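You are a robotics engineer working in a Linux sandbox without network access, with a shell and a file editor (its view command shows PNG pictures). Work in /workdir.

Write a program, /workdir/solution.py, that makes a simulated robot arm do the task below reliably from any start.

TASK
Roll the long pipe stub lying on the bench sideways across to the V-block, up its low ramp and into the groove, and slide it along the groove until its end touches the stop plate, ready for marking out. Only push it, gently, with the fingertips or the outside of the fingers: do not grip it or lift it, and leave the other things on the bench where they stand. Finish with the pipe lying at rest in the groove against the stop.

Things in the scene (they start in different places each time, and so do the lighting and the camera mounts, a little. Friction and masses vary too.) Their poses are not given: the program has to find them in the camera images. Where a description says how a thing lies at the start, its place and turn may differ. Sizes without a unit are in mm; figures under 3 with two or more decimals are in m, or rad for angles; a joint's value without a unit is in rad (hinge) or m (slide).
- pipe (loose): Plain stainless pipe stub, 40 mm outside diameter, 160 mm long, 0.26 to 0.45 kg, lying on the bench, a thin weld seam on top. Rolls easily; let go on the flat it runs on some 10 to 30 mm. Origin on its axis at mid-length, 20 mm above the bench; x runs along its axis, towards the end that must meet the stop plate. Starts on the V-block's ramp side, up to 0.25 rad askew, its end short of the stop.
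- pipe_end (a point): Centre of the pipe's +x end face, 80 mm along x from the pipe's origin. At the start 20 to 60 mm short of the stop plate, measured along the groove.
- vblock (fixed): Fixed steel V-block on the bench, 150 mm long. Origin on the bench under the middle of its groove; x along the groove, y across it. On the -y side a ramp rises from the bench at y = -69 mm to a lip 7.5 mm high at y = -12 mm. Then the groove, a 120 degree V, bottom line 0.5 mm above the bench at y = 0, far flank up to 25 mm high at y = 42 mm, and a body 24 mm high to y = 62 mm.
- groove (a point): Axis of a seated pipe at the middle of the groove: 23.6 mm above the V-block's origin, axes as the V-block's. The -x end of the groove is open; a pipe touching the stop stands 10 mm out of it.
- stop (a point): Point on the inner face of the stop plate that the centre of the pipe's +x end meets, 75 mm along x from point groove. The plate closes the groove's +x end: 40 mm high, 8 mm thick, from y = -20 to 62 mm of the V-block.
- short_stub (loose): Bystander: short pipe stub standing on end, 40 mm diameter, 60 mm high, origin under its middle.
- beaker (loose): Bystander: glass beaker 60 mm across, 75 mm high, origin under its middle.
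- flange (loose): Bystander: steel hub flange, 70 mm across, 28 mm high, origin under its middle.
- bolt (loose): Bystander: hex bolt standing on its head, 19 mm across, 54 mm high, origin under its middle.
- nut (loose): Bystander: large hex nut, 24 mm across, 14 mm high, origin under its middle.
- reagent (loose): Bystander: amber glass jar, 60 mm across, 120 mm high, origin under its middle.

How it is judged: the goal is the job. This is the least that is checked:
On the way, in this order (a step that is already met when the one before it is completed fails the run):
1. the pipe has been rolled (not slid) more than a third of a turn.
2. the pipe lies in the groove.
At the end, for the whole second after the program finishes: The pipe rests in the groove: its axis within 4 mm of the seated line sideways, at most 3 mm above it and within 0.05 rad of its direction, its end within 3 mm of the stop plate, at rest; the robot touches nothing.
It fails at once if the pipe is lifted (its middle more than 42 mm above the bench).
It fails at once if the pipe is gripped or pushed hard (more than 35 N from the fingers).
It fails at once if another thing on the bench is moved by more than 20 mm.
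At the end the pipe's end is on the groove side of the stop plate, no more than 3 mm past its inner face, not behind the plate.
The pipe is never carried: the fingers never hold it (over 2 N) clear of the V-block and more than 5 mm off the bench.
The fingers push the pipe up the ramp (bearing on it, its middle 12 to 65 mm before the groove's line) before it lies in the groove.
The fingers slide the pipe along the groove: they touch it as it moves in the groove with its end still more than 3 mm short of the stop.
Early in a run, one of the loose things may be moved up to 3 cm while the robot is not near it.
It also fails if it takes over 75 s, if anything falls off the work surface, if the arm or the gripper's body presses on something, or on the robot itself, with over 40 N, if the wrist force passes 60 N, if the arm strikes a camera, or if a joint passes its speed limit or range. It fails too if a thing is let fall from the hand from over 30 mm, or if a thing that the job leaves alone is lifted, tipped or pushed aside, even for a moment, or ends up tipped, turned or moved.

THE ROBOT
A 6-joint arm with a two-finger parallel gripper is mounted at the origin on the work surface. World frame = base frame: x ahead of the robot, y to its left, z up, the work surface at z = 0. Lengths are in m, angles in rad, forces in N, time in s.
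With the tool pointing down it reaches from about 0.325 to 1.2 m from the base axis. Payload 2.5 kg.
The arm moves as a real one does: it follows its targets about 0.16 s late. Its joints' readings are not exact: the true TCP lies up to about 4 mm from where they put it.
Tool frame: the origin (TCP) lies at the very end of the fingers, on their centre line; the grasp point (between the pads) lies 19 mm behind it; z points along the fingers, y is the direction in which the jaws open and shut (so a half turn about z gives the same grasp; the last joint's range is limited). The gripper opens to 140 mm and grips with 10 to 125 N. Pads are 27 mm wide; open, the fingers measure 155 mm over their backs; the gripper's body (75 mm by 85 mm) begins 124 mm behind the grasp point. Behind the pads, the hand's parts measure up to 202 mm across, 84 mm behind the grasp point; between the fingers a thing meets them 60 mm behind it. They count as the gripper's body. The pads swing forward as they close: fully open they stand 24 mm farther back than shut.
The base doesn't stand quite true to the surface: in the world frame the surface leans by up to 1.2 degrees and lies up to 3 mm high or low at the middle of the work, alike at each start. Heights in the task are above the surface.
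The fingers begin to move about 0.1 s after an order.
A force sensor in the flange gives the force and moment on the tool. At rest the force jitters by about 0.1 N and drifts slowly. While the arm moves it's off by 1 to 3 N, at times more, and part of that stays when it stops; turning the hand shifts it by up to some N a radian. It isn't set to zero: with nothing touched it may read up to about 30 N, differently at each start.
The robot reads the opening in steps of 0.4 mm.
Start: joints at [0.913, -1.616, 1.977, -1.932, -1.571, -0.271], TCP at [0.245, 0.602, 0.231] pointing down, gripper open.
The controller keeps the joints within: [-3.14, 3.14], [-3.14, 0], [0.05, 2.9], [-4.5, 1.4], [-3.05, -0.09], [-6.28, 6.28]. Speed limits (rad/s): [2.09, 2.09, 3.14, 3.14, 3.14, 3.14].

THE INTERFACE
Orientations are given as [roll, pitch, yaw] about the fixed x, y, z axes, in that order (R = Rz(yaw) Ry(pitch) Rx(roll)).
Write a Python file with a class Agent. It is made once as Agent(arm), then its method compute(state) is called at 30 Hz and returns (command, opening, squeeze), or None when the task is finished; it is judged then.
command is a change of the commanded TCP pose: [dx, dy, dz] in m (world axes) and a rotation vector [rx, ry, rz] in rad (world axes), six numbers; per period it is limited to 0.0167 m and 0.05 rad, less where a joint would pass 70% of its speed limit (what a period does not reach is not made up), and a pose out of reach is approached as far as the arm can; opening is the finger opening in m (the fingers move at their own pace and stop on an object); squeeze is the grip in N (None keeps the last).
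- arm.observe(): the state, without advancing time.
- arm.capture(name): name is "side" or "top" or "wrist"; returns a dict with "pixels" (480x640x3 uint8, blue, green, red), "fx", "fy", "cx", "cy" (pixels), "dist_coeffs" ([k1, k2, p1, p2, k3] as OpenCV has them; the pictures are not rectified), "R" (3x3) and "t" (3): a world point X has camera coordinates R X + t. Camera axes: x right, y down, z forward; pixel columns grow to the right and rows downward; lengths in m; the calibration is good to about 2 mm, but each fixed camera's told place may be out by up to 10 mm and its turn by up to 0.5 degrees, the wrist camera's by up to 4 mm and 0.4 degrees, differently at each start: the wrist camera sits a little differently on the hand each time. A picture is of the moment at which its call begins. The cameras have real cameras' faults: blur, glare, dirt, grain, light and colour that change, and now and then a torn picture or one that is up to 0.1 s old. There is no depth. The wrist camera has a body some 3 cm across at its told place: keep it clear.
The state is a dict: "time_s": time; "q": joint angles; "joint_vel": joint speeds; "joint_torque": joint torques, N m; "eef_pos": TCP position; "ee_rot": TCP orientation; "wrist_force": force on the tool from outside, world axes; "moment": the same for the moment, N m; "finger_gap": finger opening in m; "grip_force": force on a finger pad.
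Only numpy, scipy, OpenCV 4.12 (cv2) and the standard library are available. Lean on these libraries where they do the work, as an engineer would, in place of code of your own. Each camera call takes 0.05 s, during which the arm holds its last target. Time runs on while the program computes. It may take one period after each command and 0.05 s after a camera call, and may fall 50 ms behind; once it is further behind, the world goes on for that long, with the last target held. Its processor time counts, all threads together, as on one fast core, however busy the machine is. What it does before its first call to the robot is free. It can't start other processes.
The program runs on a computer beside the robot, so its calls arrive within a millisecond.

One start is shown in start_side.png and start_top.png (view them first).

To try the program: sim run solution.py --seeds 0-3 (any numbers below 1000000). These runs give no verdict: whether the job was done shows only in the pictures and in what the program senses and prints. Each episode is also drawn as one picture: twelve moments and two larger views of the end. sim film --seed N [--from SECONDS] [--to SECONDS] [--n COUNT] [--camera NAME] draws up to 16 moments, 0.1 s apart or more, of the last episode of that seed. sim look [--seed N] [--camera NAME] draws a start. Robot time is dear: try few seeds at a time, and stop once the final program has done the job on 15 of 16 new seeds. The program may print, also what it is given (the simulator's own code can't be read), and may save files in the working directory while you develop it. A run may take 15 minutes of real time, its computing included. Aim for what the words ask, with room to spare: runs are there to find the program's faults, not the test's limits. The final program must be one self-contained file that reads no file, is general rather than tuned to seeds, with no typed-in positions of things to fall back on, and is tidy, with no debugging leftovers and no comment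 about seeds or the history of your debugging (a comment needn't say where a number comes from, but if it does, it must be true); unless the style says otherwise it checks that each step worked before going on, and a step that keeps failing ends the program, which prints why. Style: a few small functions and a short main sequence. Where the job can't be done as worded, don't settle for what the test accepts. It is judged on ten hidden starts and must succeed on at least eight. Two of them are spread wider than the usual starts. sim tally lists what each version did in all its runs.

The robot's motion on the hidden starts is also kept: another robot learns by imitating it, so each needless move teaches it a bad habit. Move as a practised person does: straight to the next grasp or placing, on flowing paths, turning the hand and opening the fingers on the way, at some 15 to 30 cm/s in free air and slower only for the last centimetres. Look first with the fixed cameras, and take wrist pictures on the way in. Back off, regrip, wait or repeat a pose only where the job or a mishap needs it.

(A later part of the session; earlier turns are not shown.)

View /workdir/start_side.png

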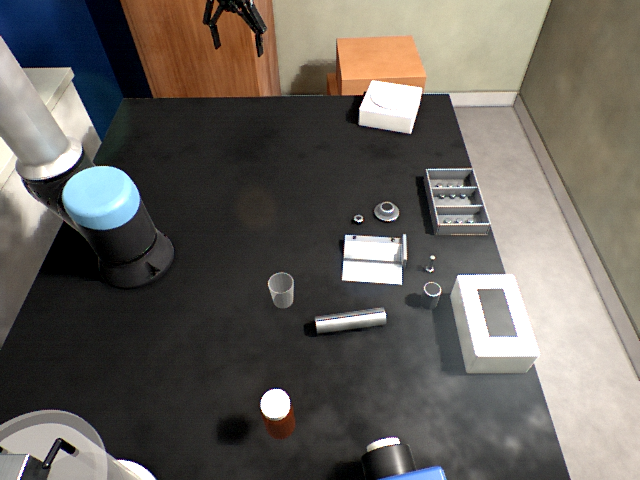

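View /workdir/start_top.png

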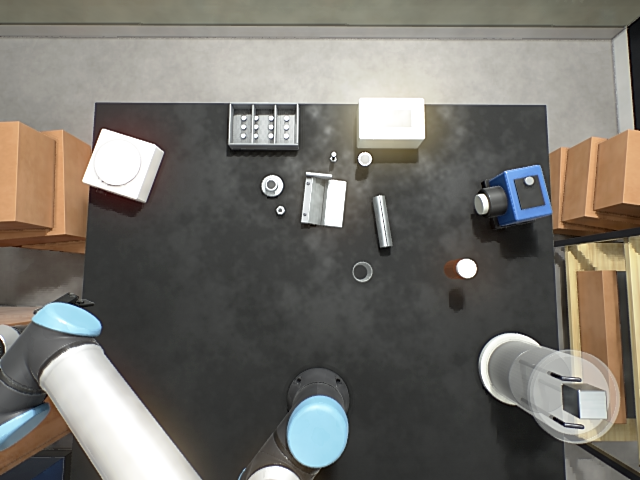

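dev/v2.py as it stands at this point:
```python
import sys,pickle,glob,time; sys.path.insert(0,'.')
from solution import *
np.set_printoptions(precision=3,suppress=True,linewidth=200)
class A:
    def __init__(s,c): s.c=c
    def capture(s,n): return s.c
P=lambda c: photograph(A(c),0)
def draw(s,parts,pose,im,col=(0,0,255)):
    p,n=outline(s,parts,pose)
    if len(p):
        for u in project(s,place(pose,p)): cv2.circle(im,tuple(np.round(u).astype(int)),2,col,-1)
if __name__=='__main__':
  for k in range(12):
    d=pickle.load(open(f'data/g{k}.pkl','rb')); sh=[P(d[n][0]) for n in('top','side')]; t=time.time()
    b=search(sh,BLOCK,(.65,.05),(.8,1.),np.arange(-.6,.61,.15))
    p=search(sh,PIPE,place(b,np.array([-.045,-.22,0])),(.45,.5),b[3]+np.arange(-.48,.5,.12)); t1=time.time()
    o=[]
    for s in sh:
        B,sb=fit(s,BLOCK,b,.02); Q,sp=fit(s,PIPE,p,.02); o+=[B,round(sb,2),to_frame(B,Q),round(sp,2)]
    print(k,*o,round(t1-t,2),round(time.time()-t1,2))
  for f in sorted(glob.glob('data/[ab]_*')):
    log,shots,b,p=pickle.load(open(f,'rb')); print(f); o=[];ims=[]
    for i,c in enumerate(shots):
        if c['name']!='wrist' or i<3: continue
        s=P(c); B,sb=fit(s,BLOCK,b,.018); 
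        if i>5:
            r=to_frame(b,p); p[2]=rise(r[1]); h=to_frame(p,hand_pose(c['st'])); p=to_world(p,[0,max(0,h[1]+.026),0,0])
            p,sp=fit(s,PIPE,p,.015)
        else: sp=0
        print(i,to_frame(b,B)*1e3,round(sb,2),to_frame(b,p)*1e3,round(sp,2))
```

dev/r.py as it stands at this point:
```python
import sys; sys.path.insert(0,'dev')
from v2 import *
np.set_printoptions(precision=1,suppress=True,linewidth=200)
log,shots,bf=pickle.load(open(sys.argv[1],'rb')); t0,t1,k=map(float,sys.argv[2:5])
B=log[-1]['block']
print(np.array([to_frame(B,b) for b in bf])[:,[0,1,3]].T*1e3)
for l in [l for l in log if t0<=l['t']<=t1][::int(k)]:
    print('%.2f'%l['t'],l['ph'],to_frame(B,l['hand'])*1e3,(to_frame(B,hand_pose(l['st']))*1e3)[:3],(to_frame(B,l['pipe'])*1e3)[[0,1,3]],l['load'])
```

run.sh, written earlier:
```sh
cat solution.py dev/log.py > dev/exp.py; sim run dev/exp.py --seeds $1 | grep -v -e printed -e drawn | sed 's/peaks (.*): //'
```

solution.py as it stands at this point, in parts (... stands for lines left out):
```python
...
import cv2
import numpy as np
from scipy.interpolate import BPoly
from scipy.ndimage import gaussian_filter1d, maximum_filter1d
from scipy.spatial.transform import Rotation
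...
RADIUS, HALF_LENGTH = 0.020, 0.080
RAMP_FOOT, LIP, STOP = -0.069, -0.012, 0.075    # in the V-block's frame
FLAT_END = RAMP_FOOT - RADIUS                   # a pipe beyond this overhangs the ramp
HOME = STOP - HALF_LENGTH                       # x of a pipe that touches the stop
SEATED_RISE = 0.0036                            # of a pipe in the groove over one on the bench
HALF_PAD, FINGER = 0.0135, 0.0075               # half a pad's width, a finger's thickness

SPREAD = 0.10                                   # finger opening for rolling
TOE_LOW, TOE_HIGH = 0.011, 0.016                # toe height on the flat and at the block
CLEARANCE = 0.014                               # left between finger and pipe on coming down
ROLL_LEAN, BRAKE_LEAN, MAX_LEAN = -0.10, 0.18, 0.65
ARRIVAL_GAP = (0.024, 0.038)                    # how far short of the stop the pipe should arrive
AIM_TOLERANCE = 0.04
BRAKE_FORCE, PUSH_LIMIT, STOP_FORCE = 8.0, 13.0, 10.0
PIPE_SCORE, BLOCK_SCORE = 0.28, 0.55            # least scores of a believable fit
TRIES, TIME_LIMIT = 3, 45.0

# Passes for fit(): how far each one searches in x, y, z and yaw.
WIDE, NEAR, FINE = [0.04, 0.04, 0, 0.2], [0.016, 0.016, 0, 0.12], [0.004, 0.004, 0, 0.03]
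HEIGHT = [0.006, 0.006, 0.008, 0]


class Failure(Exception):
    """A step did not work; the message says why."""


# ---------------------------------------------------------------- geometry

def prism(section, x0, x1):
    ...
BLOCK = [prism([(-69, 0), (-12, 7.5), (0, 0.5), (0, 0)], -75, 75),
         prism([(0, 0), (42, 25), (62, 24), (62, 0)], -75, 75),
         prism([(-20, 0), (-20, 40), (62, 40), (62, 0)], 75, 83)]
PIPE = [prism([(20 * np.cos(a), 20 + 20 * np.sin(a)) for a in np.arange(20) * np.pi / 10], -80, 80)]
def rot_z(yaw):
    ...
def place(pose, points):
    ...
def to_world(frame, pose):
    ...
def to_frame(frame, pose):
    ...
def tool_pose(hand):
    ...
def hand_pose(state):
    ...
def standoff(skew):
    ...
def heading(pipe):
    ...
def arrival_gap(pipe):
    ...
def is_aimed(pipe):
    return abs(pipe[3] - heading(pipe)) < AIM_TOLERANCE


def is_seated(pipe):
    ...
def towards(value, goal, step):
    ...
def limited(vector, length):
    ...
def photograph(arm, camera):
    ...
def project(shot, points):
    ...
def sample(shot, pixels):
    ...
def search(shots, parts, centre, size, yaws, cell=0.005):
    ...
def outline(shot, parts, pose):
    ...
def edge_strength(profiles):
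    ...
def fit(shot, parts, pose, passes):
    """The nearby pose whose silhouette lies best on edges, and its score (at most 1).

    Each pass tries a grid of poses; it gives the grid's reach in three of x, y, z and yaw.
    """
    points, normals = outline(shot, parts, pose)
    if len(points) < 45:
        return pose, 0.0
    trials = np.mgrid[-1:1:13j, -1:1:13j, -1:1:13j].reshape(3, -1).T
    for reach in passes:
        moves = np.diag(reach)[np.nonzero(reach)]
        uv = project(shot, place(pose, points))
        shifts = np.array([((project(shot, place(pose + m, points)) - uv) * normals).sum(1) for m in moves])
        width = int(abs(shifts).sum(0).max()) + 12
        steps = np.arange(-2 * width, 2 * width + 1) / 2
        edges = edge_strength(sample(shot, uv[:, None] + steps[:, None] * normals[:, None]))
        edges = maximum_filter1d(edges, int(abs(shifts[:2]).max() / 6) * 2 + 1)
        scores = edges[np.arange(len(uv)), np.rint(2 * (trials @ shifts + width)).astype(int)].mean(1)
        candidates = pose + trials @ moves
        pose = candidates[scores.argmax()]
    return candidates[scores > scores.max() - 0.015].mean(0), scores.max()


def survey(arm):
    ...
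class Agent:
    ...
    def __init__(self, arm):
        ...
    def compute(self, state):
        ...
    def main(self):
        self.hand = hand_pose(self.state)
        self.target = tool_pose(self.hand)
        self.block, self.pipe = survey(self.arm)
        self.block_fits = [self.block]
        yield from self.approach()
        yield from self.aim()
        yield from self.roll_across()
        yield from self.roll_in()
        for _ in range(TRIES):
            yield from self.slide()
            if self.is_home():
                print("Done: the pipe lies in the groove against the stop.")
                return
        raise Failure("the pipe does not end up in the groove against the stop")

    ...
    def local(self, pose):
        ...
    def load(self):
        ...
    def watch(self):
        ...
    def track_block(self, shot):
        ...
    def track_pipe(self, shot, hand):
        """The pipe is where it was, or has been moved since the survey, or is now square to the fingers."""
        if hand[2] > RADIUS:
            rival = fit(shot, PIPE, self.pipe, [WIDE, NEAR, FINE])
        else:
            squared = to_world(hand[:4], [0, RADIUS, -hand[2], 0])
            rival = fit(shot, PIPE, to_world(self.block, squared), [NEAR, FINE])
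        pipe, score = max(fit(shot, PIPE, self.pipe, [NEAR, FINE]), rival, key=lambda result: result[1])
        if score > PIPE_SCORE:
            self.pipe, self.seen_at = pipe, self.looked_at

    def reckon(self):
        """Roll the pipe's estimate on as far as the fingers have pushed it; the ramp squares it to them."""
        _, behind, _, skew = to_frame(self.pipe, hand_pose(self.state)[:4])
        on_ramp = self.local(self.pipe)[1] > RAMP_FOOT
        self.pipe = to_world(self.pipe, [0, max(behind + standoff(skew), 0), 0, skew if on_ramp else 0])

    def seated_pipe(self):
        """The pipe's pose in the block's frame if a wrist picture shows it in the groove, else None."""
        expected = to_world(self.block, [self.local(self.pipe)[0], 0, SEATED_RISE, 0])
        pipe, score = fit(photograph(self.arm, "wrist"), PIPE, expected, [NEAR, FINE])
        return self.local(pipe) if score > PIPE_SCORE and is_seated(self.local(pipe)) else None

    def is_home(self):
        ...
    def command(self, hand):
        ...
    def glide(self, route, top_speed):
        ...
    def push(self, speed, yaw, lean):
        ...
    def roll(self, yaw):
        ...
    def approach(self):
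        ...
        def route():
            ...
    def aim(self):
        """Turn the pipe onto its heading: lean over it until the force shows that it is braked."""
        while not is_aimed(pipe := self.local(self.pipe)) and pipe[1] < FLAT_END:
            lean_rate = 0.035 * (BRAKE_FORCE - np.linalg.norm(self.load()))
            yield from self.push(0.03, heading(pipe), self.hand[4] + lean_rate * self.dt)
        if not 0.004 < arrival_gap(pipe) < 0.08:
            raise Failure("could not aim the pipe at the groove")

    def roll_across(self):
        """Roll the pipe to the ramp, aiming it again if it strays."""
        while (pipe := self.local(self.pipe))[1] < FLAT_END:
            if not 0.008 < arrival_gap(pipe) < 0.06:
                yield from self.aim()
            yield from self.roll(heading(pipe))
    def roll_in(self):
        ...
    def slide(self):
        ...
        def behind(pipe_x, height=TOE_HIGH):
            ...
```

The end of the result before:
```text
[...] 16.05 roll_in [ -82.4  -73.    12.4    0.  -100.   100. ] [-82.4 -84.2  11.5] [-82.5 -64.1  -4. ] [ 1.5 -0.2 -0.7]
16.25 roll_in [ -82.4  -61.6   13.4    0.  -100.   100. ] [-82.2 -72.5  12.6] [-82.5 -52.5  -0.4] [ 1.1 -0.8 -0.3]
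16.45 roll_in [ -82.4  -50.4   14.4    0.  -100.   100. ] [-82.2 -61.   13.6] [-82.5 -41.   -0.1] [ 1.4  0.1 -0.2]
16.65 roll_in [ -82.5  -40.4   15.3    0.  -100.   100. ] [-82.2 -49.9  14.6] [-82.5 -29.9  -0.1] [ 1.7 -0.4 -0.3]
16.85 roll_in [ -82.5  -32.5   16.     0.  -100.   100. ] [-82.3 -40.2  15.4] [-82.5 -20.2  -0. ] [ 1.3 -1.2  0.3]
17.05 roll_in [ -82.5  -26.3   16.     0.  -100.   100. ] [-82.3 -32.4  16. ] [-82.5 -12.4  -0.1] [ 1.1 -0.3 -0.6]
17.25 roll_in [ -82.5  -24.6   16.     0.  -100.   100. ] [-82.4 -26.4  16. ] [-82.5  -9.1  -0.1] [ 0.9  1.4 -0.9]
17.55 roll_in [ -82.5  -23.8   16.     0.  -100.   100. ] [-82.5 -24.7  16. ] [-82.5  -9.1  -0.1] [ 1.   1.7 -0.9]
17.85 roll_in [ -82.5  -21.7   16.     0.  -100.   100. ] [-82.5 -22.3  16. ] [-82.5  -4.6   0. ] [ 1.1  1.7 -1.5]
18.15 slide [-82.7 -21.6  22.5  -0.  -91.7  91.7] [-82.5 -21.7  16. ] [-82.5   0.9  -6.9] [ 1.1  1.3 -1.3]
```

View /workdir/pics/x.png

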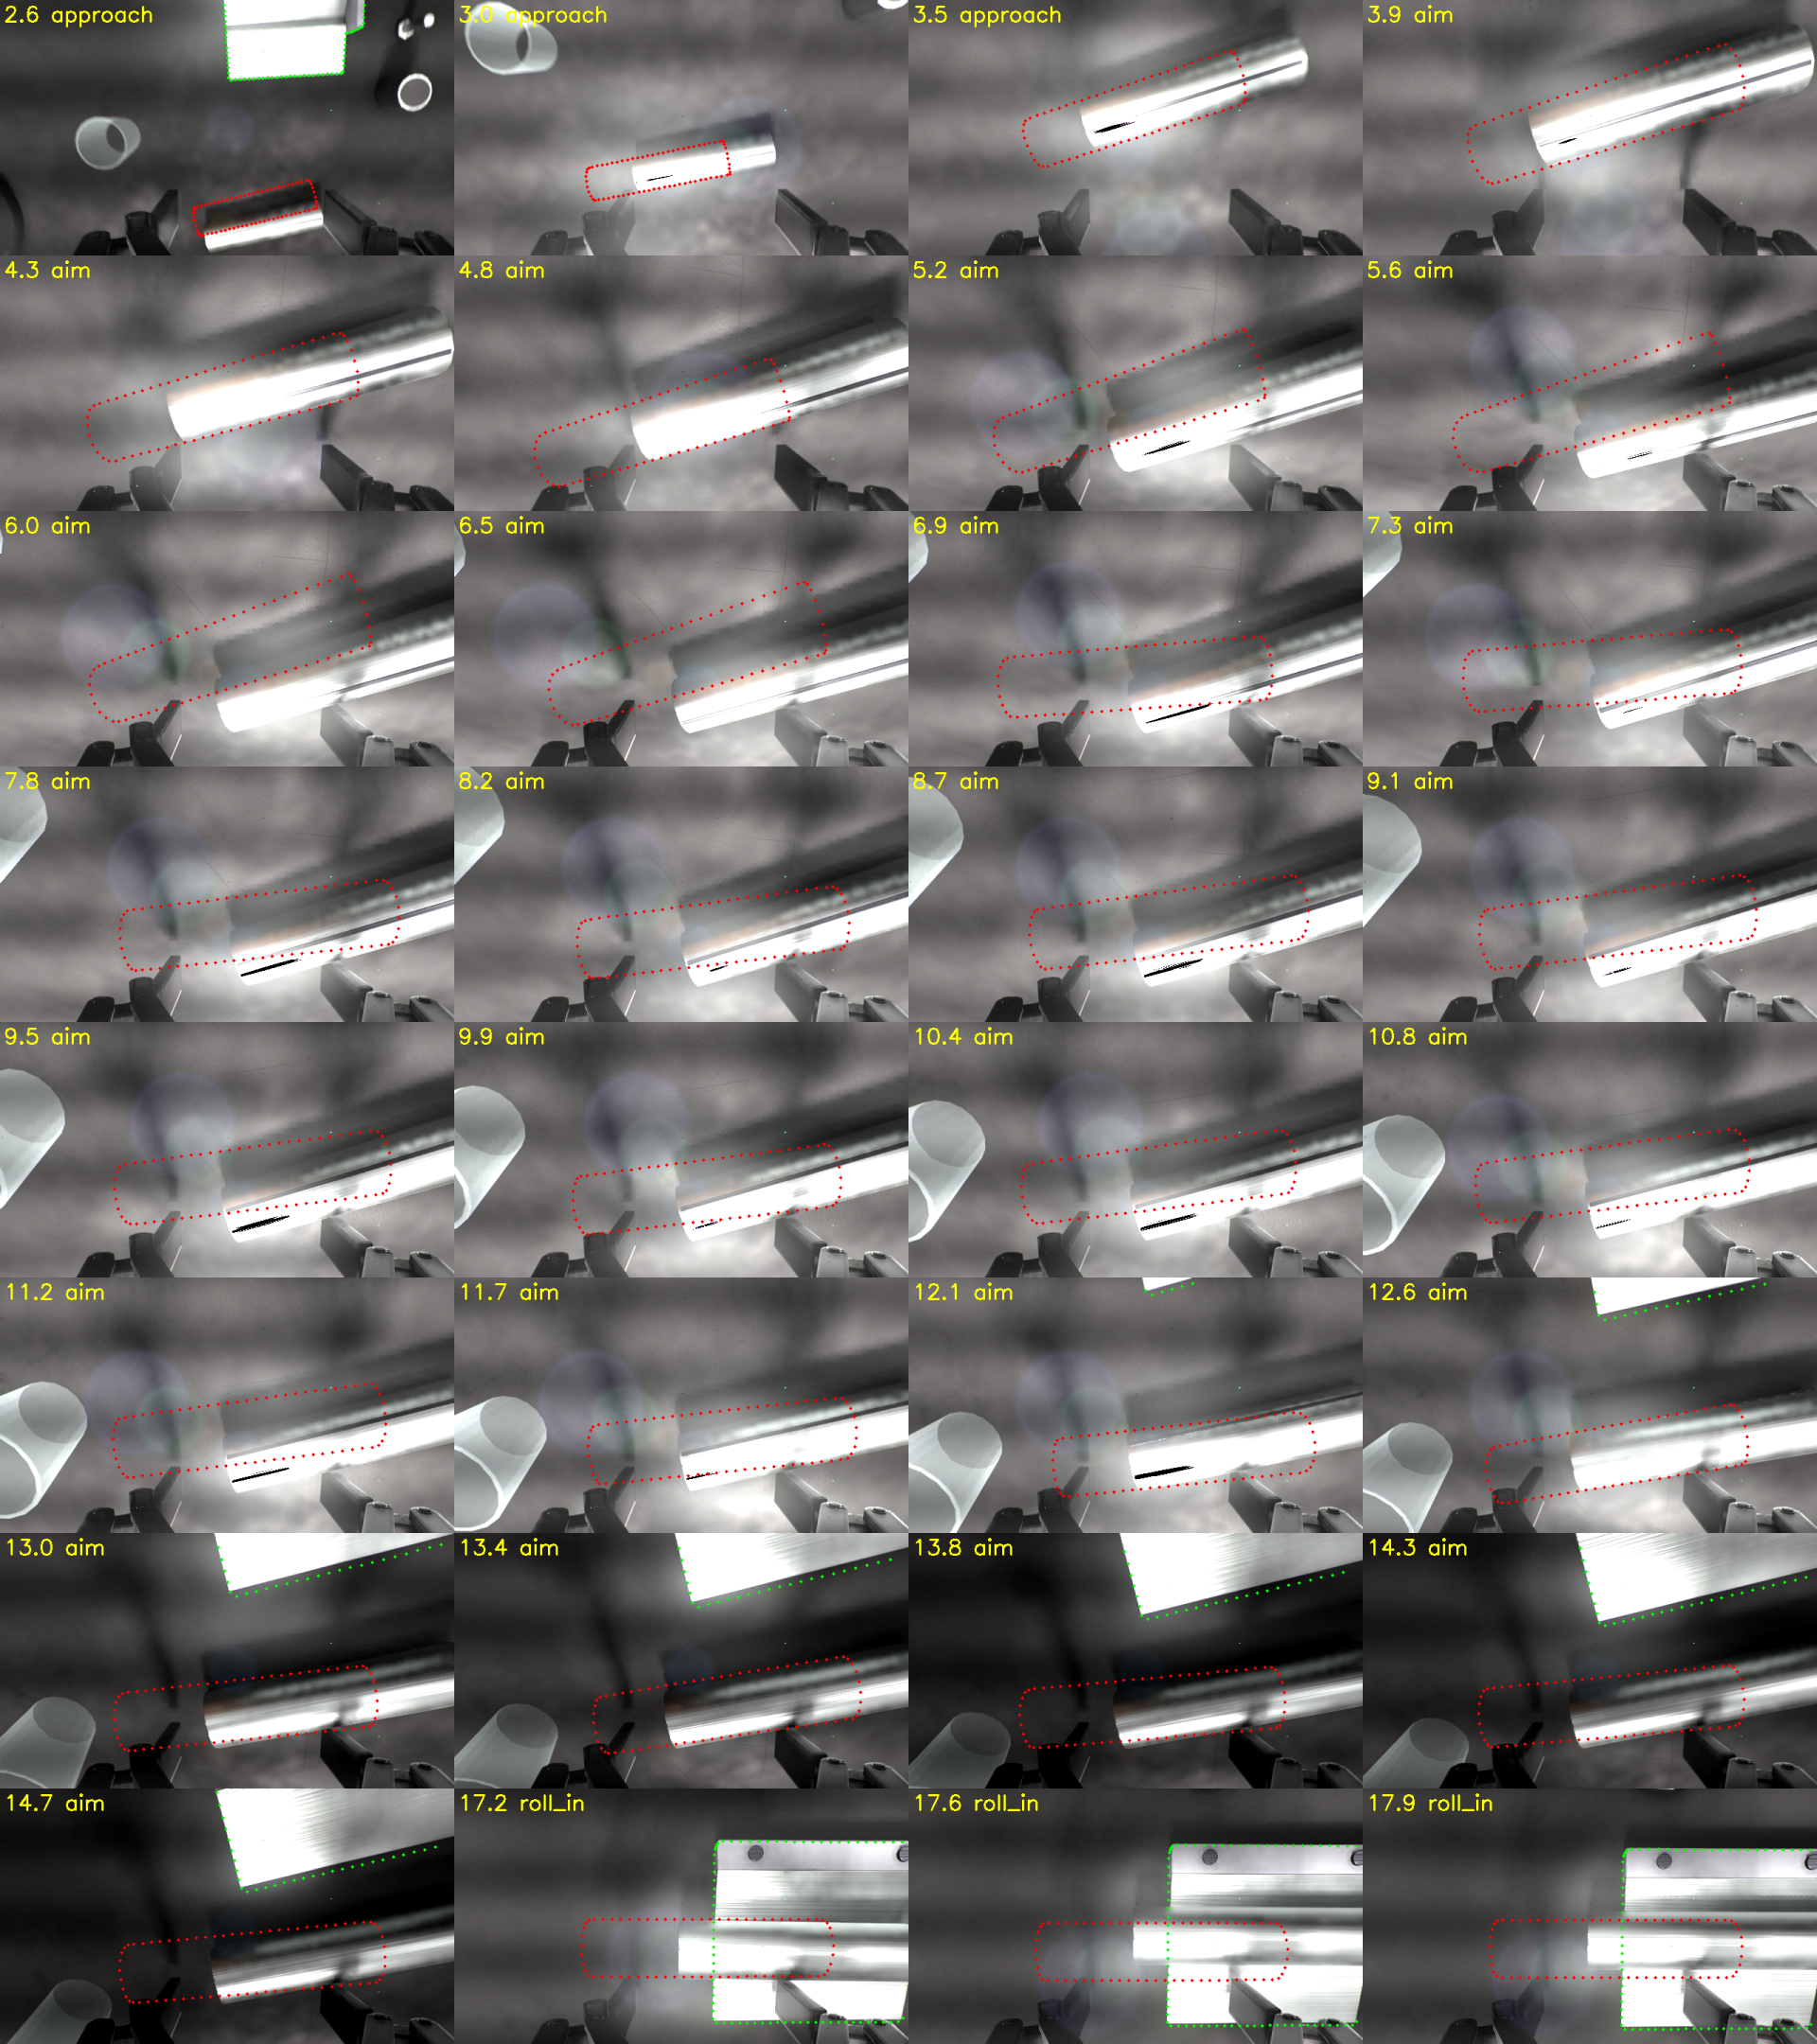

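```bash
cd /workdir; sed -i 's/moves = np.diag(reach)\[np.nonzero(reach)\]/moves = np.array([to_world([0, 0, 0, pose[3]], m) - [0, 0, 0, pose[3]] for m in np.diag(reach) if m.any()])/' solution.py
cat > dev/v5.py <<'E'
import sys; sys.path.insert(0,'dev')
from v2 import *
from multiprocessing import Pool
D=[];L=[]
for f in sorted(glob.glob('data/r_*')):
    log,shots,bf=pickle.load(open(f,'rb')); B=log[-1]['block']
    tr=[l for l in log if l['ph']=='approach'][-1]['pipe'].copy()
    if '493_211' in f: tr=fit(P([c for c in shots if c['st']['time_s']>3.4][0]),PIPE,to_world(B,[-.045,-.268,0,.17]),[NEAR,FINE])[0]; print(to_frame(B,tr))
    for i,c in enumerate(shots):
        if c['name']!='wrist': continue
        h=to_frame(tr,hand_pose(c['st'])); l=next((l for l in log if l['n']>i),log[-1])
        if l['ph']=='approach' and h[1]<.03 and h[2]>.03: D.append((P(c),tr,h[2],f))
        elif l['ph'] in('aim','roll_across') and '493_211' not in f and i%2: L.append((P(c),l['pipe'],0,f))
print(len(D),len(L))
AC=[.001,.045,0,.2]; AL=[.05,.008,0,.05]; AC2=[.001,.016,0,.12]; AL2=[.04,.005,0,.04]
def ev(a):
    name,data,amp,cfg=a; data=globals()[data]; rng=np.random.default_rng(0); E=[];H=[];S=[]
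    for s,p,h,f in data:
        for _ in range(5):
            q0=p+rng.uniform(-1,1,4)*amp
            q,sc=max((fit(s,PIPE,q0,c) for c in cfg),key=lambda r:r[1]); E.append(abs(to_frame(p,q))); H.append(h); S.append(sc)
    E=np.array(E);H=np.array(H);S=np.array(S); bad=(E>[.008,.008,1,.05])
    return name,bad.mean(0)[[0,1,3]],bad[H<.12].mean(0)[[0,1,3]],np.percentile(S[~bad.any(1)],[1,10]),np.percentile(S[bad.any(1)],[50,90]) if bad.any() else 0
big=[.035,.035,0,.08]; sm=[.006,.01,0,.08]; ax=[.04,.008,0,.05]
J=[('old','D',big,[[WIDE,NEAR,FINE]]),('ac-al-fine','D',big,[[AC,AL,FINE]]),('ac-al-near','D',big,[[AC,AL,NEAR,FINE]]),('ac-ac2-al','D',big,[[AC,AC2,AL,FINE]]),('ac-al-ac2-al2','D',big,[[AC,AL,AC2,AL2,FINE]]),
('small near','D',sm,[[NEAR,FINE]]),('small both','D',sm,[[NEAR,FINE],[AC,AL,NEAR,FINE]]),
('low near','L',sm,[[NEAR,FINE]]),('low near-al','L',sm,[[NEAR,AL,FINE]]),('low al-near','L',sm,[[AL,NEAR,FINE]]),('low ax near-al','L',ax,[[NEAR,AL,FINE]]),('low ax al-near','L',ax,[[AL,NEAR,FINE]])]
with Pool(4) as p:
    for r in p.map(ev,J,1): print(*r)
E
OMP_NUM_THREADS=1 python3 dev/v5.py
```

```text
[-0.04  -0.266  0.     0.18 ]
41 82
old [0.068 0.    0.02 ] [0.061 0.    0.035] [0.388 0.479] [0.397 0.658]
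ac-al-fine [0.    0.005 0.024] [0.    0.009 0.017] [0.394 0.456] [0.37  0.439]
ac-al-near [0.    0.    0.015] [0.    0.    0.017] [0.392 0.473] [0.393 0.405]
ac-ac2-al [0.005 0.    0.02 ] [0.009 0.    0.017] [0.391 0.462] [0.399 0.572]
ac-al-ac2-al2 [0.   0.   0.01] [0.    0.    0.017] [0.396 0.465] [0.387 0.388]
small near [0.    0.    0.005] [0.    0.    0.009] [0.398 0.454] [0.383 0.383]
small both [0. 0. 0.] [0. 0. 0.] [0.398 0.457] 0
low near [0.002 0.002 0.   ] [0.002 0.002 0.   ] [0.413 0.574] [0.528 0.609]
low near-al [0.    0.01  0.002] [0.    0.01  0.002] [0.411 0.551] [0.418 0.426]
low al-near [0.002 0.    0.   ] [0.002 0.    0.   ] [0.411 0.576] [0.545 0.545]
low ax near-al [0.01  0.015 0.017] [0.01  0.015 0.017] [0.413 0.542] [0.436 0.543]
low ax al-near [0.007 0.002 0.002] [0.007 0.002 0.002] [0.414 0.576] [0.502 0.555]
```

```bash
cd /workdir; python3 - <<'E'
s=open('solution.py').read()
a=s.index("# Passes for fit()"); b=s.index("class Failure")
s=s[:a]+'''# Passes for fit(): how far each one searches in the thing's own x, y, z and yaw.
ACROSS, ALONG = [0.001, 0.045, 0, 0.2], [0.05, 0.008, 0, 0.05]
NEAR, HEIGHT, FINE = [0.016, 0.016, 0, 0.12], [0.006, 0.006, 0.008, 0], [0.004, 0.004, 0, 0.03]


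'''+s[b:]
s=s.replace("moves = np.array([to_world([0, 0, 0, pose[3]], m) - [0, 0, 0, pose[3]] for m in np.diag(reach) if m.any()])","moves = np.array([to_world(pose, m) - pose for m in np.diag(reach) if m.any()])")
a=s.index("        if hand[2] > RADIUS:\n"); b=s.index("        if score > PIPE_SCORE:\n            self.pipe, self.seen_at")
s=s[:a]+'''        if hand[2] > RADIUS:
            guesses = (self.pipe, []), (self.pipe, [ACROSS, ALONG])
        else:
            squared = to_world(self.block, to_world(hand[:4], [0, RADIUS, -hand[2], 0]))
            guesses = (self.pipe, [ALONG]), (squared, [])
        fits = [fit(shot, PIPE, guess, [*wide, NEAR, FINE]) for guess, wide in guesses]
        pipe, score = max(fits, key=lambda result: result[1])
'''+s[b:]
s=s.replace("PIPE_SCORE, BLOCK_SCORE = 0.28,","PIPE_SCORE, BLOCK_SCORE = 0.30,")
open('solution.py','w').write(s)
E
(cat solution.py dev/log.py; cat <<'E'
_s=survey
def survey(arm):
    b,p=_s(arm); return b,p+[-.005,.03,0,0]
E
) > dev/stress1.py; sim run dev/stress1.py --seeds 16 | grep -v -e printed -e drawn | sed 's/peaks (.*): //'; sh dev/run.sh 17-21
```

```text
seed 16: ran (15.2 s)
  {'wrist_N': 16.88, 'joint_speed': 0.37}
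    0.0 approach [ -50. -238.    0.  173.] lean 0.00 peak 0.0
    3.6 aim [ -41. -267.   -0.  177.] lean 0.19 peak 0.0
    5.1 roll_across [ -37. -251.   -0.   25.] lean 0.32 peak 10.5
    7.7 roll_in [-38. -87.   0.   4.] lean -0.10 peak 11.5
      seat [-37.8   1.4   3.6  -4.5]
    9.2 slide [-38.   1.   4.  -5.] lean -0.10 peak 3.0
      seat [-4.6  1.3  3.6  5.4]
    Done: the pipe lies in the groove against the stop.
    13.8 end [-3. -0.  4.  0.] lean 0.00 peak 16.6
    data/r_493_211.pkl 8 z 8.7 desync [ 8. -6.  6.]
    stop contact 0.3 [-13.2  -0.9   9.9]
1 run
seed 17: ran (14.66 s, 0.07 s of it while the program computed)
  {'wrist_N': 14.91, 'joint_speed': 0.33}
    0.0 approach [ -54. -231.    0.   31.] lean 0.00 peak 0.0
    3.8 aim [ -53. -232.    0.   62.] lean 0.19 peak 0.0
    5.1 roll_across [ -53. -218.   -0.  -14.] lean 0.41 peak 7.3
    7.2 roll_in [-47. -88.   0. -46.] lean -0.10 peak 9.2
      seat [-45.8  -1.9   3.6  21.7]
    8.7 slide [-46.  -2.   4.  22.] lean -0.10 peak 3.4
      seat [2.5 0.2 3.6 6. ]
    Done: the pipe lies in the groove against the stop.
    13.3 end [-4. -0.  4.  0.] lean 0.00 peak 14.9
    data/r_568_185.pkl 8 z 6.7 desync [ 8. -6.  6.]
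    stop contact -0.8 [-12.5   0.8   8.1]
seed 18: ran (12.57 s)
  {'wrist_N': 16.38, 'joint_speed': 0.32}
    0.0 approach [ -28. -214.    0.   34.] lean -0.00 peak 0.0
    3.5 roll_across [ -28. -194.   -0.   42.] lean -0.10 peak 0.0
    5.2 roll_in [-31. -87.   0.  11.] lean -0.10 peak 1.8
      seat None
      seat [-30.8   1.2   3.6   0. ]
    6.9 slide [-31.   1.   4.   0.] lean -0.10 peak 2.6
      seat [-5.7  0.3  3.6  2.9]
    Done: the pipe lies in the groove against the stop.
    11.2 end [-4.  0.  4.  0.] lean 0.00 peak 16.5
    data/r_563_243.pkl 8 z 7.0 desync [ 6. -5.  4.]
    stop contact -1.2 [-13.2  -0.1   9.4]
seed 19: ran (14.93 s)
  {'wrist_N': 14.97, 'joint_speed': 0.31}
    0.0 approach [ -50. -198.    0.   16.] lean -0.00 peak 0.0
    4.0 aim [ -49. -198.    0.   20.] lean 0.18 peak 0.0
    5.2 roll_across [ -50. -178.    0.    1.] lean 0.36 peak 9.2
    6.8 roll_in [-46. -88.   0. -39.] lean -0.10 peak 11.2
      seat None
      seat None
      seat [-44.6  -0.7   3.6  -5. ]
    8.7 slide [-45.  -1.   4.  -5.] lean -0.10 peak 6.1
      seat [-6.1  0.8  3.6  3.8]
    Done: the pipe lies in the groove against the stop.
    13.6 end [-2.  0.  4.  0.] lean 0.00 peak 14.1
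    data/r_606_82.pkl 9 z 3.3 desync [ 7. -6.  6.]
    stop contact 1.1 [-12.    0.6   7.4]
seed 20: ran (16.55 s)
  {'wrist_N': 16.71, 'joint_speed': 0.35}
    0.0 approach [ -50. -263.    0.  223.] lean -0.00 peak 0.0
    4.2 aim [ -46. -261.   -0.  247.] lean 0.20 peak 0.0
    6.5 roll_across [ -46. -238.    0.  -18.] lean 0.27 peak 12.0
    8.8 roll_in [-46. -84.  -0. -13.] lean -0.10 peak 13.4
      seat [-45.5  -1.3   3.6  15. ]
    10.3 slide [-46.  -1.   4.  15.] lean -0.10 peak 6.0
      seat [-3.4  0.   3.6  1.8]
    Done: the pipe lies in the groove against the stop.
    15.2 end [-2. -0.  4.  0.] lean 0.00 peak 17.1
    data/r_498_67.pkl 8 z 6.7 desync [ 8. -5.  6.]
    stop contact 1.3 [-13.3   1.    9.7]
seed 21: ran (14.72 s, 0.07 s of it while the program computed)
  {'wrist_N': 15.4, 'joint_speed': 0.29}
    0.0 approach [ -42. -169.    0. -271.] lean -0.00 peak 0.0
    3.8 aim [ -41. -172.    0. -193.] lean 0.19 peak 0.0
    5.5 roll_across [ -38. -146.   -0.   -2.] lean 0.38 peak 12.7
    6.8 roll_in [-37. -88.   0.   4.] lean -0.10 peak 12.2
      seat None
      seat None
      seat None
      seat None
      seat [-37.2  -0.7   3.6  -2.5]
    9.1 slide [-37.  -1.   4.  -3.] lean -0.10 peak 3.3
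      seat [-6.2 -0.6  3.6  3.9]
    Done: the pipe lies in the groove against the stop.
    13.4 end [-5.  0.  4.  0.] lean 0.00 peak 14.8
    data/r_611_139.pkl 8 z 6.0 desync [ 6. -5.  4.]
    stop contact -1.6 [-12.    0.7   8.6]
5 run
```

```bash
cd /workdir; python3 dev/r.py data/r_611_139.pkl 7.4 9.2 2; python3 - <<'E'
import sys; sys.path.insert(0,'dev')
from v2 import *
for f in sorted(glob.glob('data/r_*')):
    log,shots,bf=pickle.load(open(f,'rb')); B=log[-1]['block']; o=[]; off=[]
    x=to_frame(B,[l for l in log if l['ph']=='roll_in'][-1]['pipe'])[0]
    for i,c in enumerate(shots):
        h=to_frame(B,hand_pose(c['st'])); l=next((l for l in log if l['n']>i),log[-1])
        if c['name']=='wrist' and h[2]<.03 and h[1]>-.04 and h[5]>.05:
            p,s=fit(P(c),PIPE,to_world(B,[x,0,.0036,0]),[NEAR,FINE]); p=to_frame(B,p); o.append('(toe %.0f y %.0f yaw %.0f s %.2f)'%(h[1]*1e3,p[1]*1e3,p[3]*1e3,s))
        elif c['name']=='wrist' and h[2]<.02 and h[4]<-.07: off.append(round((to_frame(B,l['pipe'])[1]-h[1])*1e3))
    print(f[7:-4],off,*o)
E
```

```text
[[ -2.4   2.1   1.    0.1  -0.1   0.1  -1.1  -0.1]
 [  2.3  -2.3   0.1   0.4   0.1  -1.5  -0.6   0.9]
 [  3.2  -3.5  -0.5   0.5  -1.3   0.8   2.1 -12. ]]
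7.42 roll_in [ -37.3  -59.3   13.6    0.  -100.   100. ] [-37.3 -70.1  12.7] [-37.  -50.1  -0.1] [ 0.5 -2.6  2. ]
7.48 roll_in [ -37.3  -55.5   13.9    0.  -100.   100. ] [-37.2 -66.3  13.1] [-37.  -46.3  -0.1] [-0.  -2.7  1.7]
7.55 roll_in [ -37.2  -51.8   14.3    0.  -100.   100. ] [-37.1 -62.5  13.5] [-37.  -42.5  -0. ] [ 0.  -2.   1.8]
7.62 roll_in [ -37.2  -48.2   14.6    0.  -100.   100. ] [-37.1 -58.8  13.8] [-37.  -38.8  -0.1] [-0.7 -1.9  2.4]
7.68 roll_in [ -37.2  -44.7   14.9    0.  -100.   100. ] [-37.1 -55.   14.1] [-37. -35.  -0.] [ 0.  -1.5  2. ]
7.75 roll_in [ -37.2  -41.5   15.2    0.  -100.   100. ] [-37.1 -51.3  14.4] [-37.  -31.3  -0.1] [-0.1 -1.7  2.2]
7.82 roll_in [ -37.2  -38.6   15.4    0.  -100.   100. ] [-37.  -47.8  14.7] [-37.  -27.8  -0.1] [-0.1 -1.2  2. ]
7.88 roll_in [ -37.1  -35.9   15.7    0.  -100.   100. ] [-37.  -44.4  15. ] [-37.  -24.4  -0. ] [-0.1 -1.3  1.8]
7.95 roll_in [ -37.1  -33.4   15.9    0.  -100.   100. ] [-37.  -41.3  15.3] [-37.  -21.3  -0. ] [-0.1 -1.3  1.1]
8.02 roll_in [ -37.1  -31.1   16.     0.  -100.   100. ] [-37.  -38.4  15.5] [-37.  -18.4  -0.1] [-0.5 -1.9  1.6]
8.08 roll_in [ -37.1  -29.    16.     0.  -100.   100. ] [-37.  -35.8  15.8] [-37.  -15.8  -0. ] [-0.2 -2.   1.4]
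8.15 roll_in [ -37.1  -27.1   16.     0.  -100.   100. ] [-37.  -33.3  15.9] [-37.  -13.3  -0.1] [-0.4 -0.2  0.4]
8.22 roll_in [ -37.1  -25.3   16.     0.  -100.   100. ] [-37.  -30.9  16. ] [-37.  -10.9  -0. ] [0.1 0.4 0.5]
8.28 roll_in [ -37.1  -24.4   16.     0.  -100.   100. ] [-37.1 -28.8  16. ] [-37.   -8.8  -0. ] [0.3 0.4 0.2]
8.35 roll_in [ -37.1  -24.4   16.     0.  -100.   100. ] [-37.1 -26.9  16. ] [-37.   -8.8  -0. ] [-0.   0.1  0.5]
8.47 roll_in [ -37.1  -24.4   16.     0.  -100.   100. ] [-37.1 -25.1  16. ] [-37.   -8.8  -0. ] [-0.2 -0.3  0.6]
8.53 roll_in [ -37.1  -24.4   16.     0.  -100.   100. ] [-37.1 -24.7  16. ] [-37.   -8.8  -0. ] [-0.3 -0.1  0.9]
8.65 roll_in [ -37.1  -24.4   16.     0.  -100.   100. ] [-37.1 -24.5  16. ] [-37.   -8.8  -0. ] [-0.3 -0.3  0.6]
8.77 roll_in [ -37.1  -21.5   16.     0.  -100.   100. ] [-37.1 -24.4  16. ] [-37.   -4.4   0. ] [-0.2 -0.3  0.5]
8.83 roll_in [ -37.1  -21.5   16.     0.  -100.   100. ] [-37.  -24.2  16. ] [-37.   -4.4   0.1] [-0.2 -1.   0.4]
8.90 roll_in [ -37.1  -21.5   16.     0.  -100.   100. ] [-37.1 -23.1  16. ] [-37.   -4.4   0.1] [-0.3  0.1  0.3]
9.02 roll_in [ -37.1  -21.5   16.     0.  -100.   100. ] [-37.1 -21.9  16. ] [-37.   -4.4   0.1] [-0.6  0.9  0.3]
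9.13 slide [-37.3 -21.4  22.5  -0.  -91.8  91.8] [-37.  -21.6  16.1] [-37.2  -0.7  -2.5] [-0.7  0.8  0.4]
9.20 slide [-38.2 -21.2  29.1   0.  -83.4  83.4] [-37.2 -21.6  16.5] [-37.2  -0.7  -2.5] [ 0.1  1.  -0.9]
493_211 [17, 22, 17, 19, 17, 18] (toe -26 y 1 yaw -5 s 0.59)
498_67 [19, 21, 21, 20, 22, 20, 21] (toe -27 y -1 yaw 15 s 0.55)
506_90 [21, 21, 22, 21, 22] (toe -26 y 6 yaw 7 s 0.64) (toe -25 y 3 yaw 4 s 0.62)
521_181 [16, 18] (toe -26 y -9 yaw -3 s 0.57) (toe -25 y -1 yaw 0 s 0.50)
529_168 [19, 18, 13, 19] (toe -27 y -6 yaw 7 s 0.54) (toe -25 y -1 yaw 1 s 0.54)
545_73 [19, 20, 19, 20, 20] (toe -26 y -7 yaw 1 s 0.61) (toe -25 y 1 yaw 3 s 0.60)
546_199 [20, 19, 21, 20, 21] (toe -26 y 3 yaw 58 s 0.41) (toe -25 y -1 yaw 3 s 0.53)
548_177 [19, 20, 21] (toe -27 y 1 yaw -3 s 0.74)
563_243 [45, 19, 18, 18, 19, 18, 19, 17] (toe -27 y -10 yaw 5 s 0.49) (toe -25 y 1 yaw 0 s 0.67)
563_59 [34, 31, 21, 17, 17, 18, 17] (toe -27 y -11 yaw -5 s 0.62) (toe -25 y 3 yaw 1 s 0.64)
568_185 [22, 21, 22, 21, 23] (toe -26 y -2 yaw 22 s 0.52)
583_111 [19, 21] (toe -26 y 1 yaw -2 s 0.59)
598_108 [20, 21] (toe -26 y -10 yaw 9 s 0.36) (toe -25 y -1 yaw -5 s 0.57)
600_173 [35, 28, 18, 19, 17, 20, 18] (toe -26 y -1 yaw 1 s 0.36)
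606_82 [19, 19, 20] (toe -27 y 3 yaw -54 s 0.41) (toe -25 y 8 yaw -55 s 0.38) (toe -25 y -1 yaw -5 s 0.53)
611_139 [21, 23] (toe -26 y 6 yaw 97 s 0.48) (toe -25 y 6 yaw 98 s 0.56) (toe -24 y 6 yaw 98 s 0.55) (toe -23 y 6 yaw 95 s 0.55) (toe -22 y -1 yaw -3 s 0.66)
619_48 [19, 19, 20, 20] (toe -26 y 2 yaw 2 s 0.53)
```

```bash
cd /workdir; python3 - <<'E'
import sys; sys.path.insert(0,'dev')
from v2 import *
ims=[]
for f,ix in (('611_139',(-5,-2)),('606_82',(-3,-2))):
    log,shots,bf=pickle.load(open(f'data/r_{f}.pkl','rb')); B=log[-1]['block']
    x=to_frame(B,[l for l in log if l['ph']=='roll_in'][-1]['pipe'])[0]; row=[]
    for i in ix:
        s=P(shots[i]); im=s['pixels'].copy(); p,_=fit(s,PIPE,to_world(B,[x,0,.0036,0]),[NEAR,FINE]); draw(s,PIPE,p,im); row.append(im)
    ims.append(np.hstack(row))
cv2.imwrite('pics/x.png',np.vstack(ims))
E
```

View /workdir/pics/x.png

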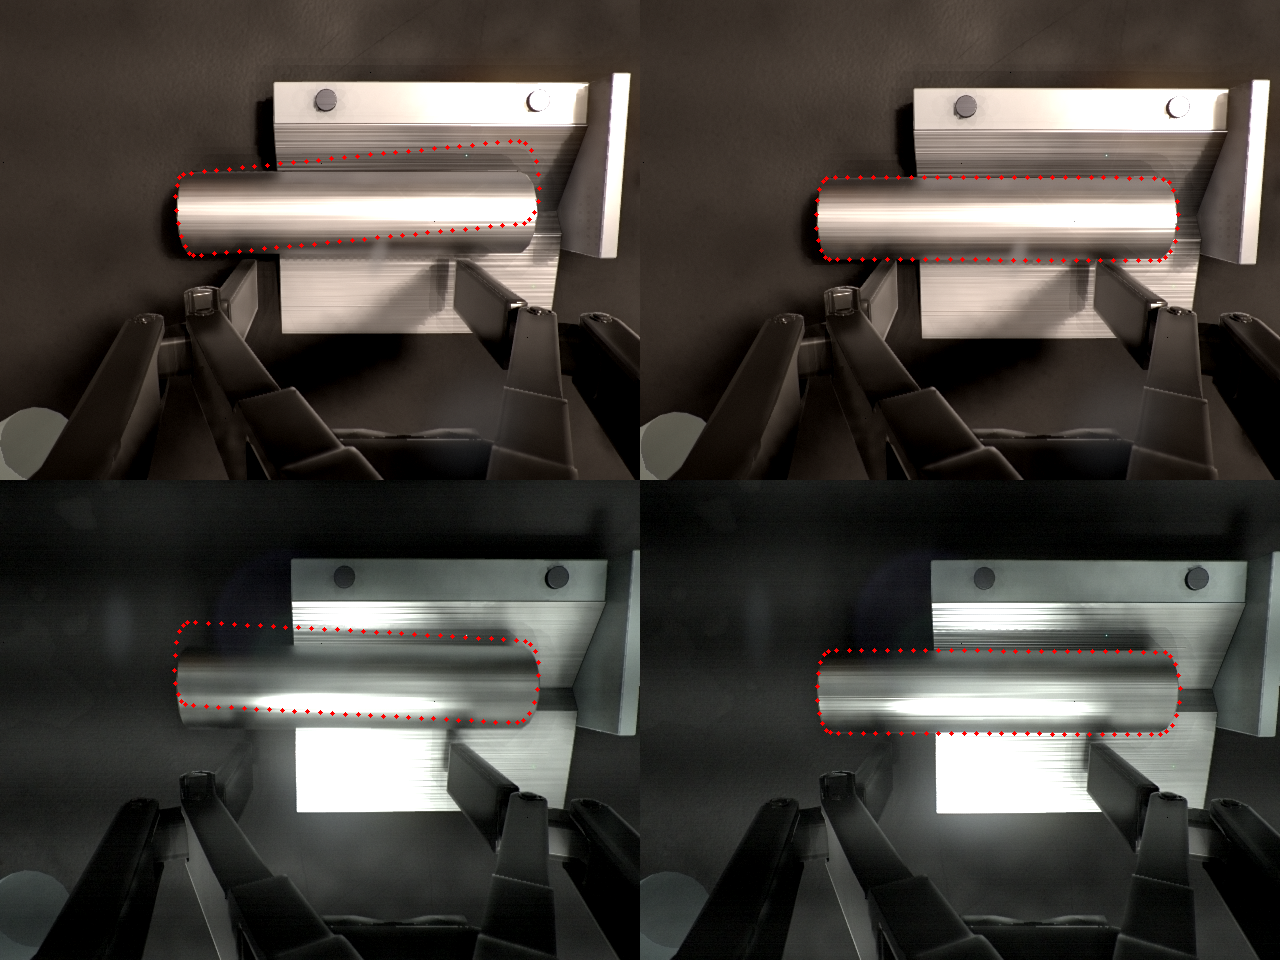

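```bash
cd /workdir; python3 - <<'E'
s=open('solution.py').read()
s=s.replace('''def survey(arm):''','''def fit_pipe(shot, *guesses):
    """The best fit from several (pose, coarse passes) guesses, or None if even that is poor."""
    pose, score = max((fit(shot, PIPE, pose, [*passes, FINE]) for pose, passes in guesses), key=lambda f: f[1])
    return pose if score > PIPE_SCORE else None


def survey(arm):''')
a=s.index("        if hand[2] > RADIUS:\n"); b=s.index("    def reckon")
s=s[:a]+'''        if hand[2] > RADIUS:
            pipe = fit_pipe(shot, (self.pipe, [NEAR]), (self.pipe, [ACROSS, ALONG, NEAR]))
        else:
            squared = to_world(self.block, to_world(hand[:4], [0, RADIUS, -hand[2], 0]))
            pipe = fit_pipe(shot, (self.pipe, [ALONG, NEAR]), (squared, [NEAR]))
        if pipe is not None:
            self.pipe, self.seen_at = pipe, self.looked_at

'''+s[b:]
s=s.replace('''        pipe, score = fit(photograph(self.arm, "wrist"), PIPE, expected, [NEAR, FINE])
        return self.local(pipe) if score > PIPE_SCORE and is_seated(self.local(pipe)) else None''','''        pipe = fit_pipe(photograph(self.arm, "wrist"), (expected, [IN_GROOVE]), (expected, [NEAR]))
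        return self.local(pipe) if pipe is not None and is_seated(self.local(pipe)) else None''')
s=s.replace("ACROSS, ALONG = [0.001, 0.045, 0, 0.2], [0.05, 0.008, 0, 0.05]","ACROSS, ALONG, IN_GROOVE = [0.001, 0.045, 0, 0.2], [0.05, 0.008, 0, 0.05], [0.016, 0.002, 0, 0.01]")
s=s.replace('''    return abs(pipe[3] - heading(pipe)) < AIM_TOLERANCE
''','''    """Whether the pipe lies on its heading, or nearly square and bound for a fair place anyway."""
    return abs(pipe[3] - heading(pipe)) < 0.04 or (abs(pipe[3]) < 0.05 and 0.018 < arrival_gap(pipe) < 0.05)
''').replace("AIM_TOLERANCE = 0.04\n","")
open('solution.py','w').write(s)
E
python3 - <<'E'
import sys; sys.path.insert(0,'dev')
from v2 import *
n=k=0
for f in sorted(glob.glob('data/r_*')):
    log,shots,bf=pickle.load(open(f,'rb')); B=log[-1]['block']; o=[]
    x=to_frame(B,[l for l in log if l['ph']=='roll_in'][-1]['pipe'])[0]
    for i,c in enumerate(shots):
        h=to_frame(B,hand_pose(c['st']))
        if c['name']=='wrist' and h[1]>-.04 and (h[2]<.03 or h[5]<.05):
            e=to_world(B,[x if h[5]>.05 else -.003,0,.0036,0]); p=fit_pipe(P(c),(e,[IN_GROOVE]),(e,[NEAR])); o.append(None if p is None else (to_frame(B,p)*1e3)[[0,1,3]].round())
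        elif c['name']=='wrist' and h[2]<.02 and h[1]>-.125:
            e=to_world(B,[x,0,.0036,0]); p=fit_pipe(P(c),(e,[IN_GROOVE]),(e,[NEAR])); n+=1; k+= p is not None and is_seated(to_frame(B,p))
    print(f[7:-4],*o)
print('empty groove taken for seated',k,'of',n)
E
```

```text
493_211 [-38.   1.  -4.] [2. 1. 3.]
498_67 [-46.  -1.  11.] [-4. -0.  2.]
506_90 [-43.   6.   7.] [-43.   3.   4.] [-5. -1.  2.]
521_181 [-35.  -9.  -3.] [-34.  -1.   0.] [-6. -1. -1.]
529_168 [-38.  -6.  10.] [-37.  -1.   1.] [-4.  0.  8.]
545_73 [-32.  -7.   1.] [-31.   1.   1.] [-5.  1. -2.]
546_199 [-38.   3.  39.] [-38.  -1.   3.] [-5.  0.  7.]
548_177 [-48.   1.  -3.] [-6. -1. -1.]
563_243 [-31. -10.   5.] [-31.   1.   0.] [-6.  0.  4.]
563_59 [-33. -11.  -5.] [-32.   3.   1.] [-4. -0.  2.]
568_185 [-46.  -2.  22.] [3. 0. 3.]
583_111 [-37.   1.  -2.] [-6. -1. -7.]
598_108 [-31.   1.  12.] [-31.  -1.  -5.] [-5. -2.  3.]
600_173 [-48.  -1.  -4.] [3. 0. 5.]
606_82 [-45.   3. -54.] [-45.   6. -13.] [-44.  -1.  -3.] [-6.  1.  5.]
611_139 [-37.  -0.   5.] [-37.  -1.  -6.] [-37.  -1.  -0.] [-37.  -1.  -2.] [-37.  -1.  -1.] [-6. -1.  4.]
619_48 [-29.   2.   1.] [-5.  1.  0.]
empty groove taken for seated 0 of 16
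```

```bash
cd /workdir; awk 'length>120' solution.py; sim run solution.py --seeds 100-107 | grep -v -e printed -e drawn | sed 's/peaks (.*): //' | paste - - -
```

```text
seed 100: ran (14.65 s, 0.07 s of it while the program computed)	  {'wrist_N': 15.24, 'joint_speed': 0.36}	    Done: the pipe lies in the groove against the stop.
seed 101: ran (13.18 s, 0.08 s of it while the program computed)	  {'wrist_N': 16.66, 'joint_speed': 0.32}	    Done: the pipe lies in the groove against the stop.
seed 102: ran (10.14 s, 0.06 s of it while the program computed)	  {'wrist_N': 16.01, 'joint_speed': 0.31}	    Stopped: the pipe did not drop into the groove
seed 103: ran (15.17 s)	  {'wrist_N': 15.49, 'joint_speed': 0.28}	    Done: the pipe lies in the groove against the stop.
seed 104: ran (13.02 s)	  {'wrist_N': 17.08, 'joint_speed': 0.35}	    Done: the pipe lies in the groove against the stop.
seed 105: ran (13.4 s, 0.1 s of it while the program computed)	  {'wrist_N': 15.13, 'joint_speed': 0.33}	    Done: the pipe lies in the groove against the stop.
seed 106: ran (15.07 s, 0.06 s of it while the program computed)	  {'wrist_N': 14.94, 'joint_speed': 0.3}	    Done: the pipe lies in the groove against the stop.
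seed 107: ran (16.5 s)	  {'wrist_N': 14.57, 'joint_speed': 0.33}	    Done: the pipe lies in the groove against the stop.
8 run
```

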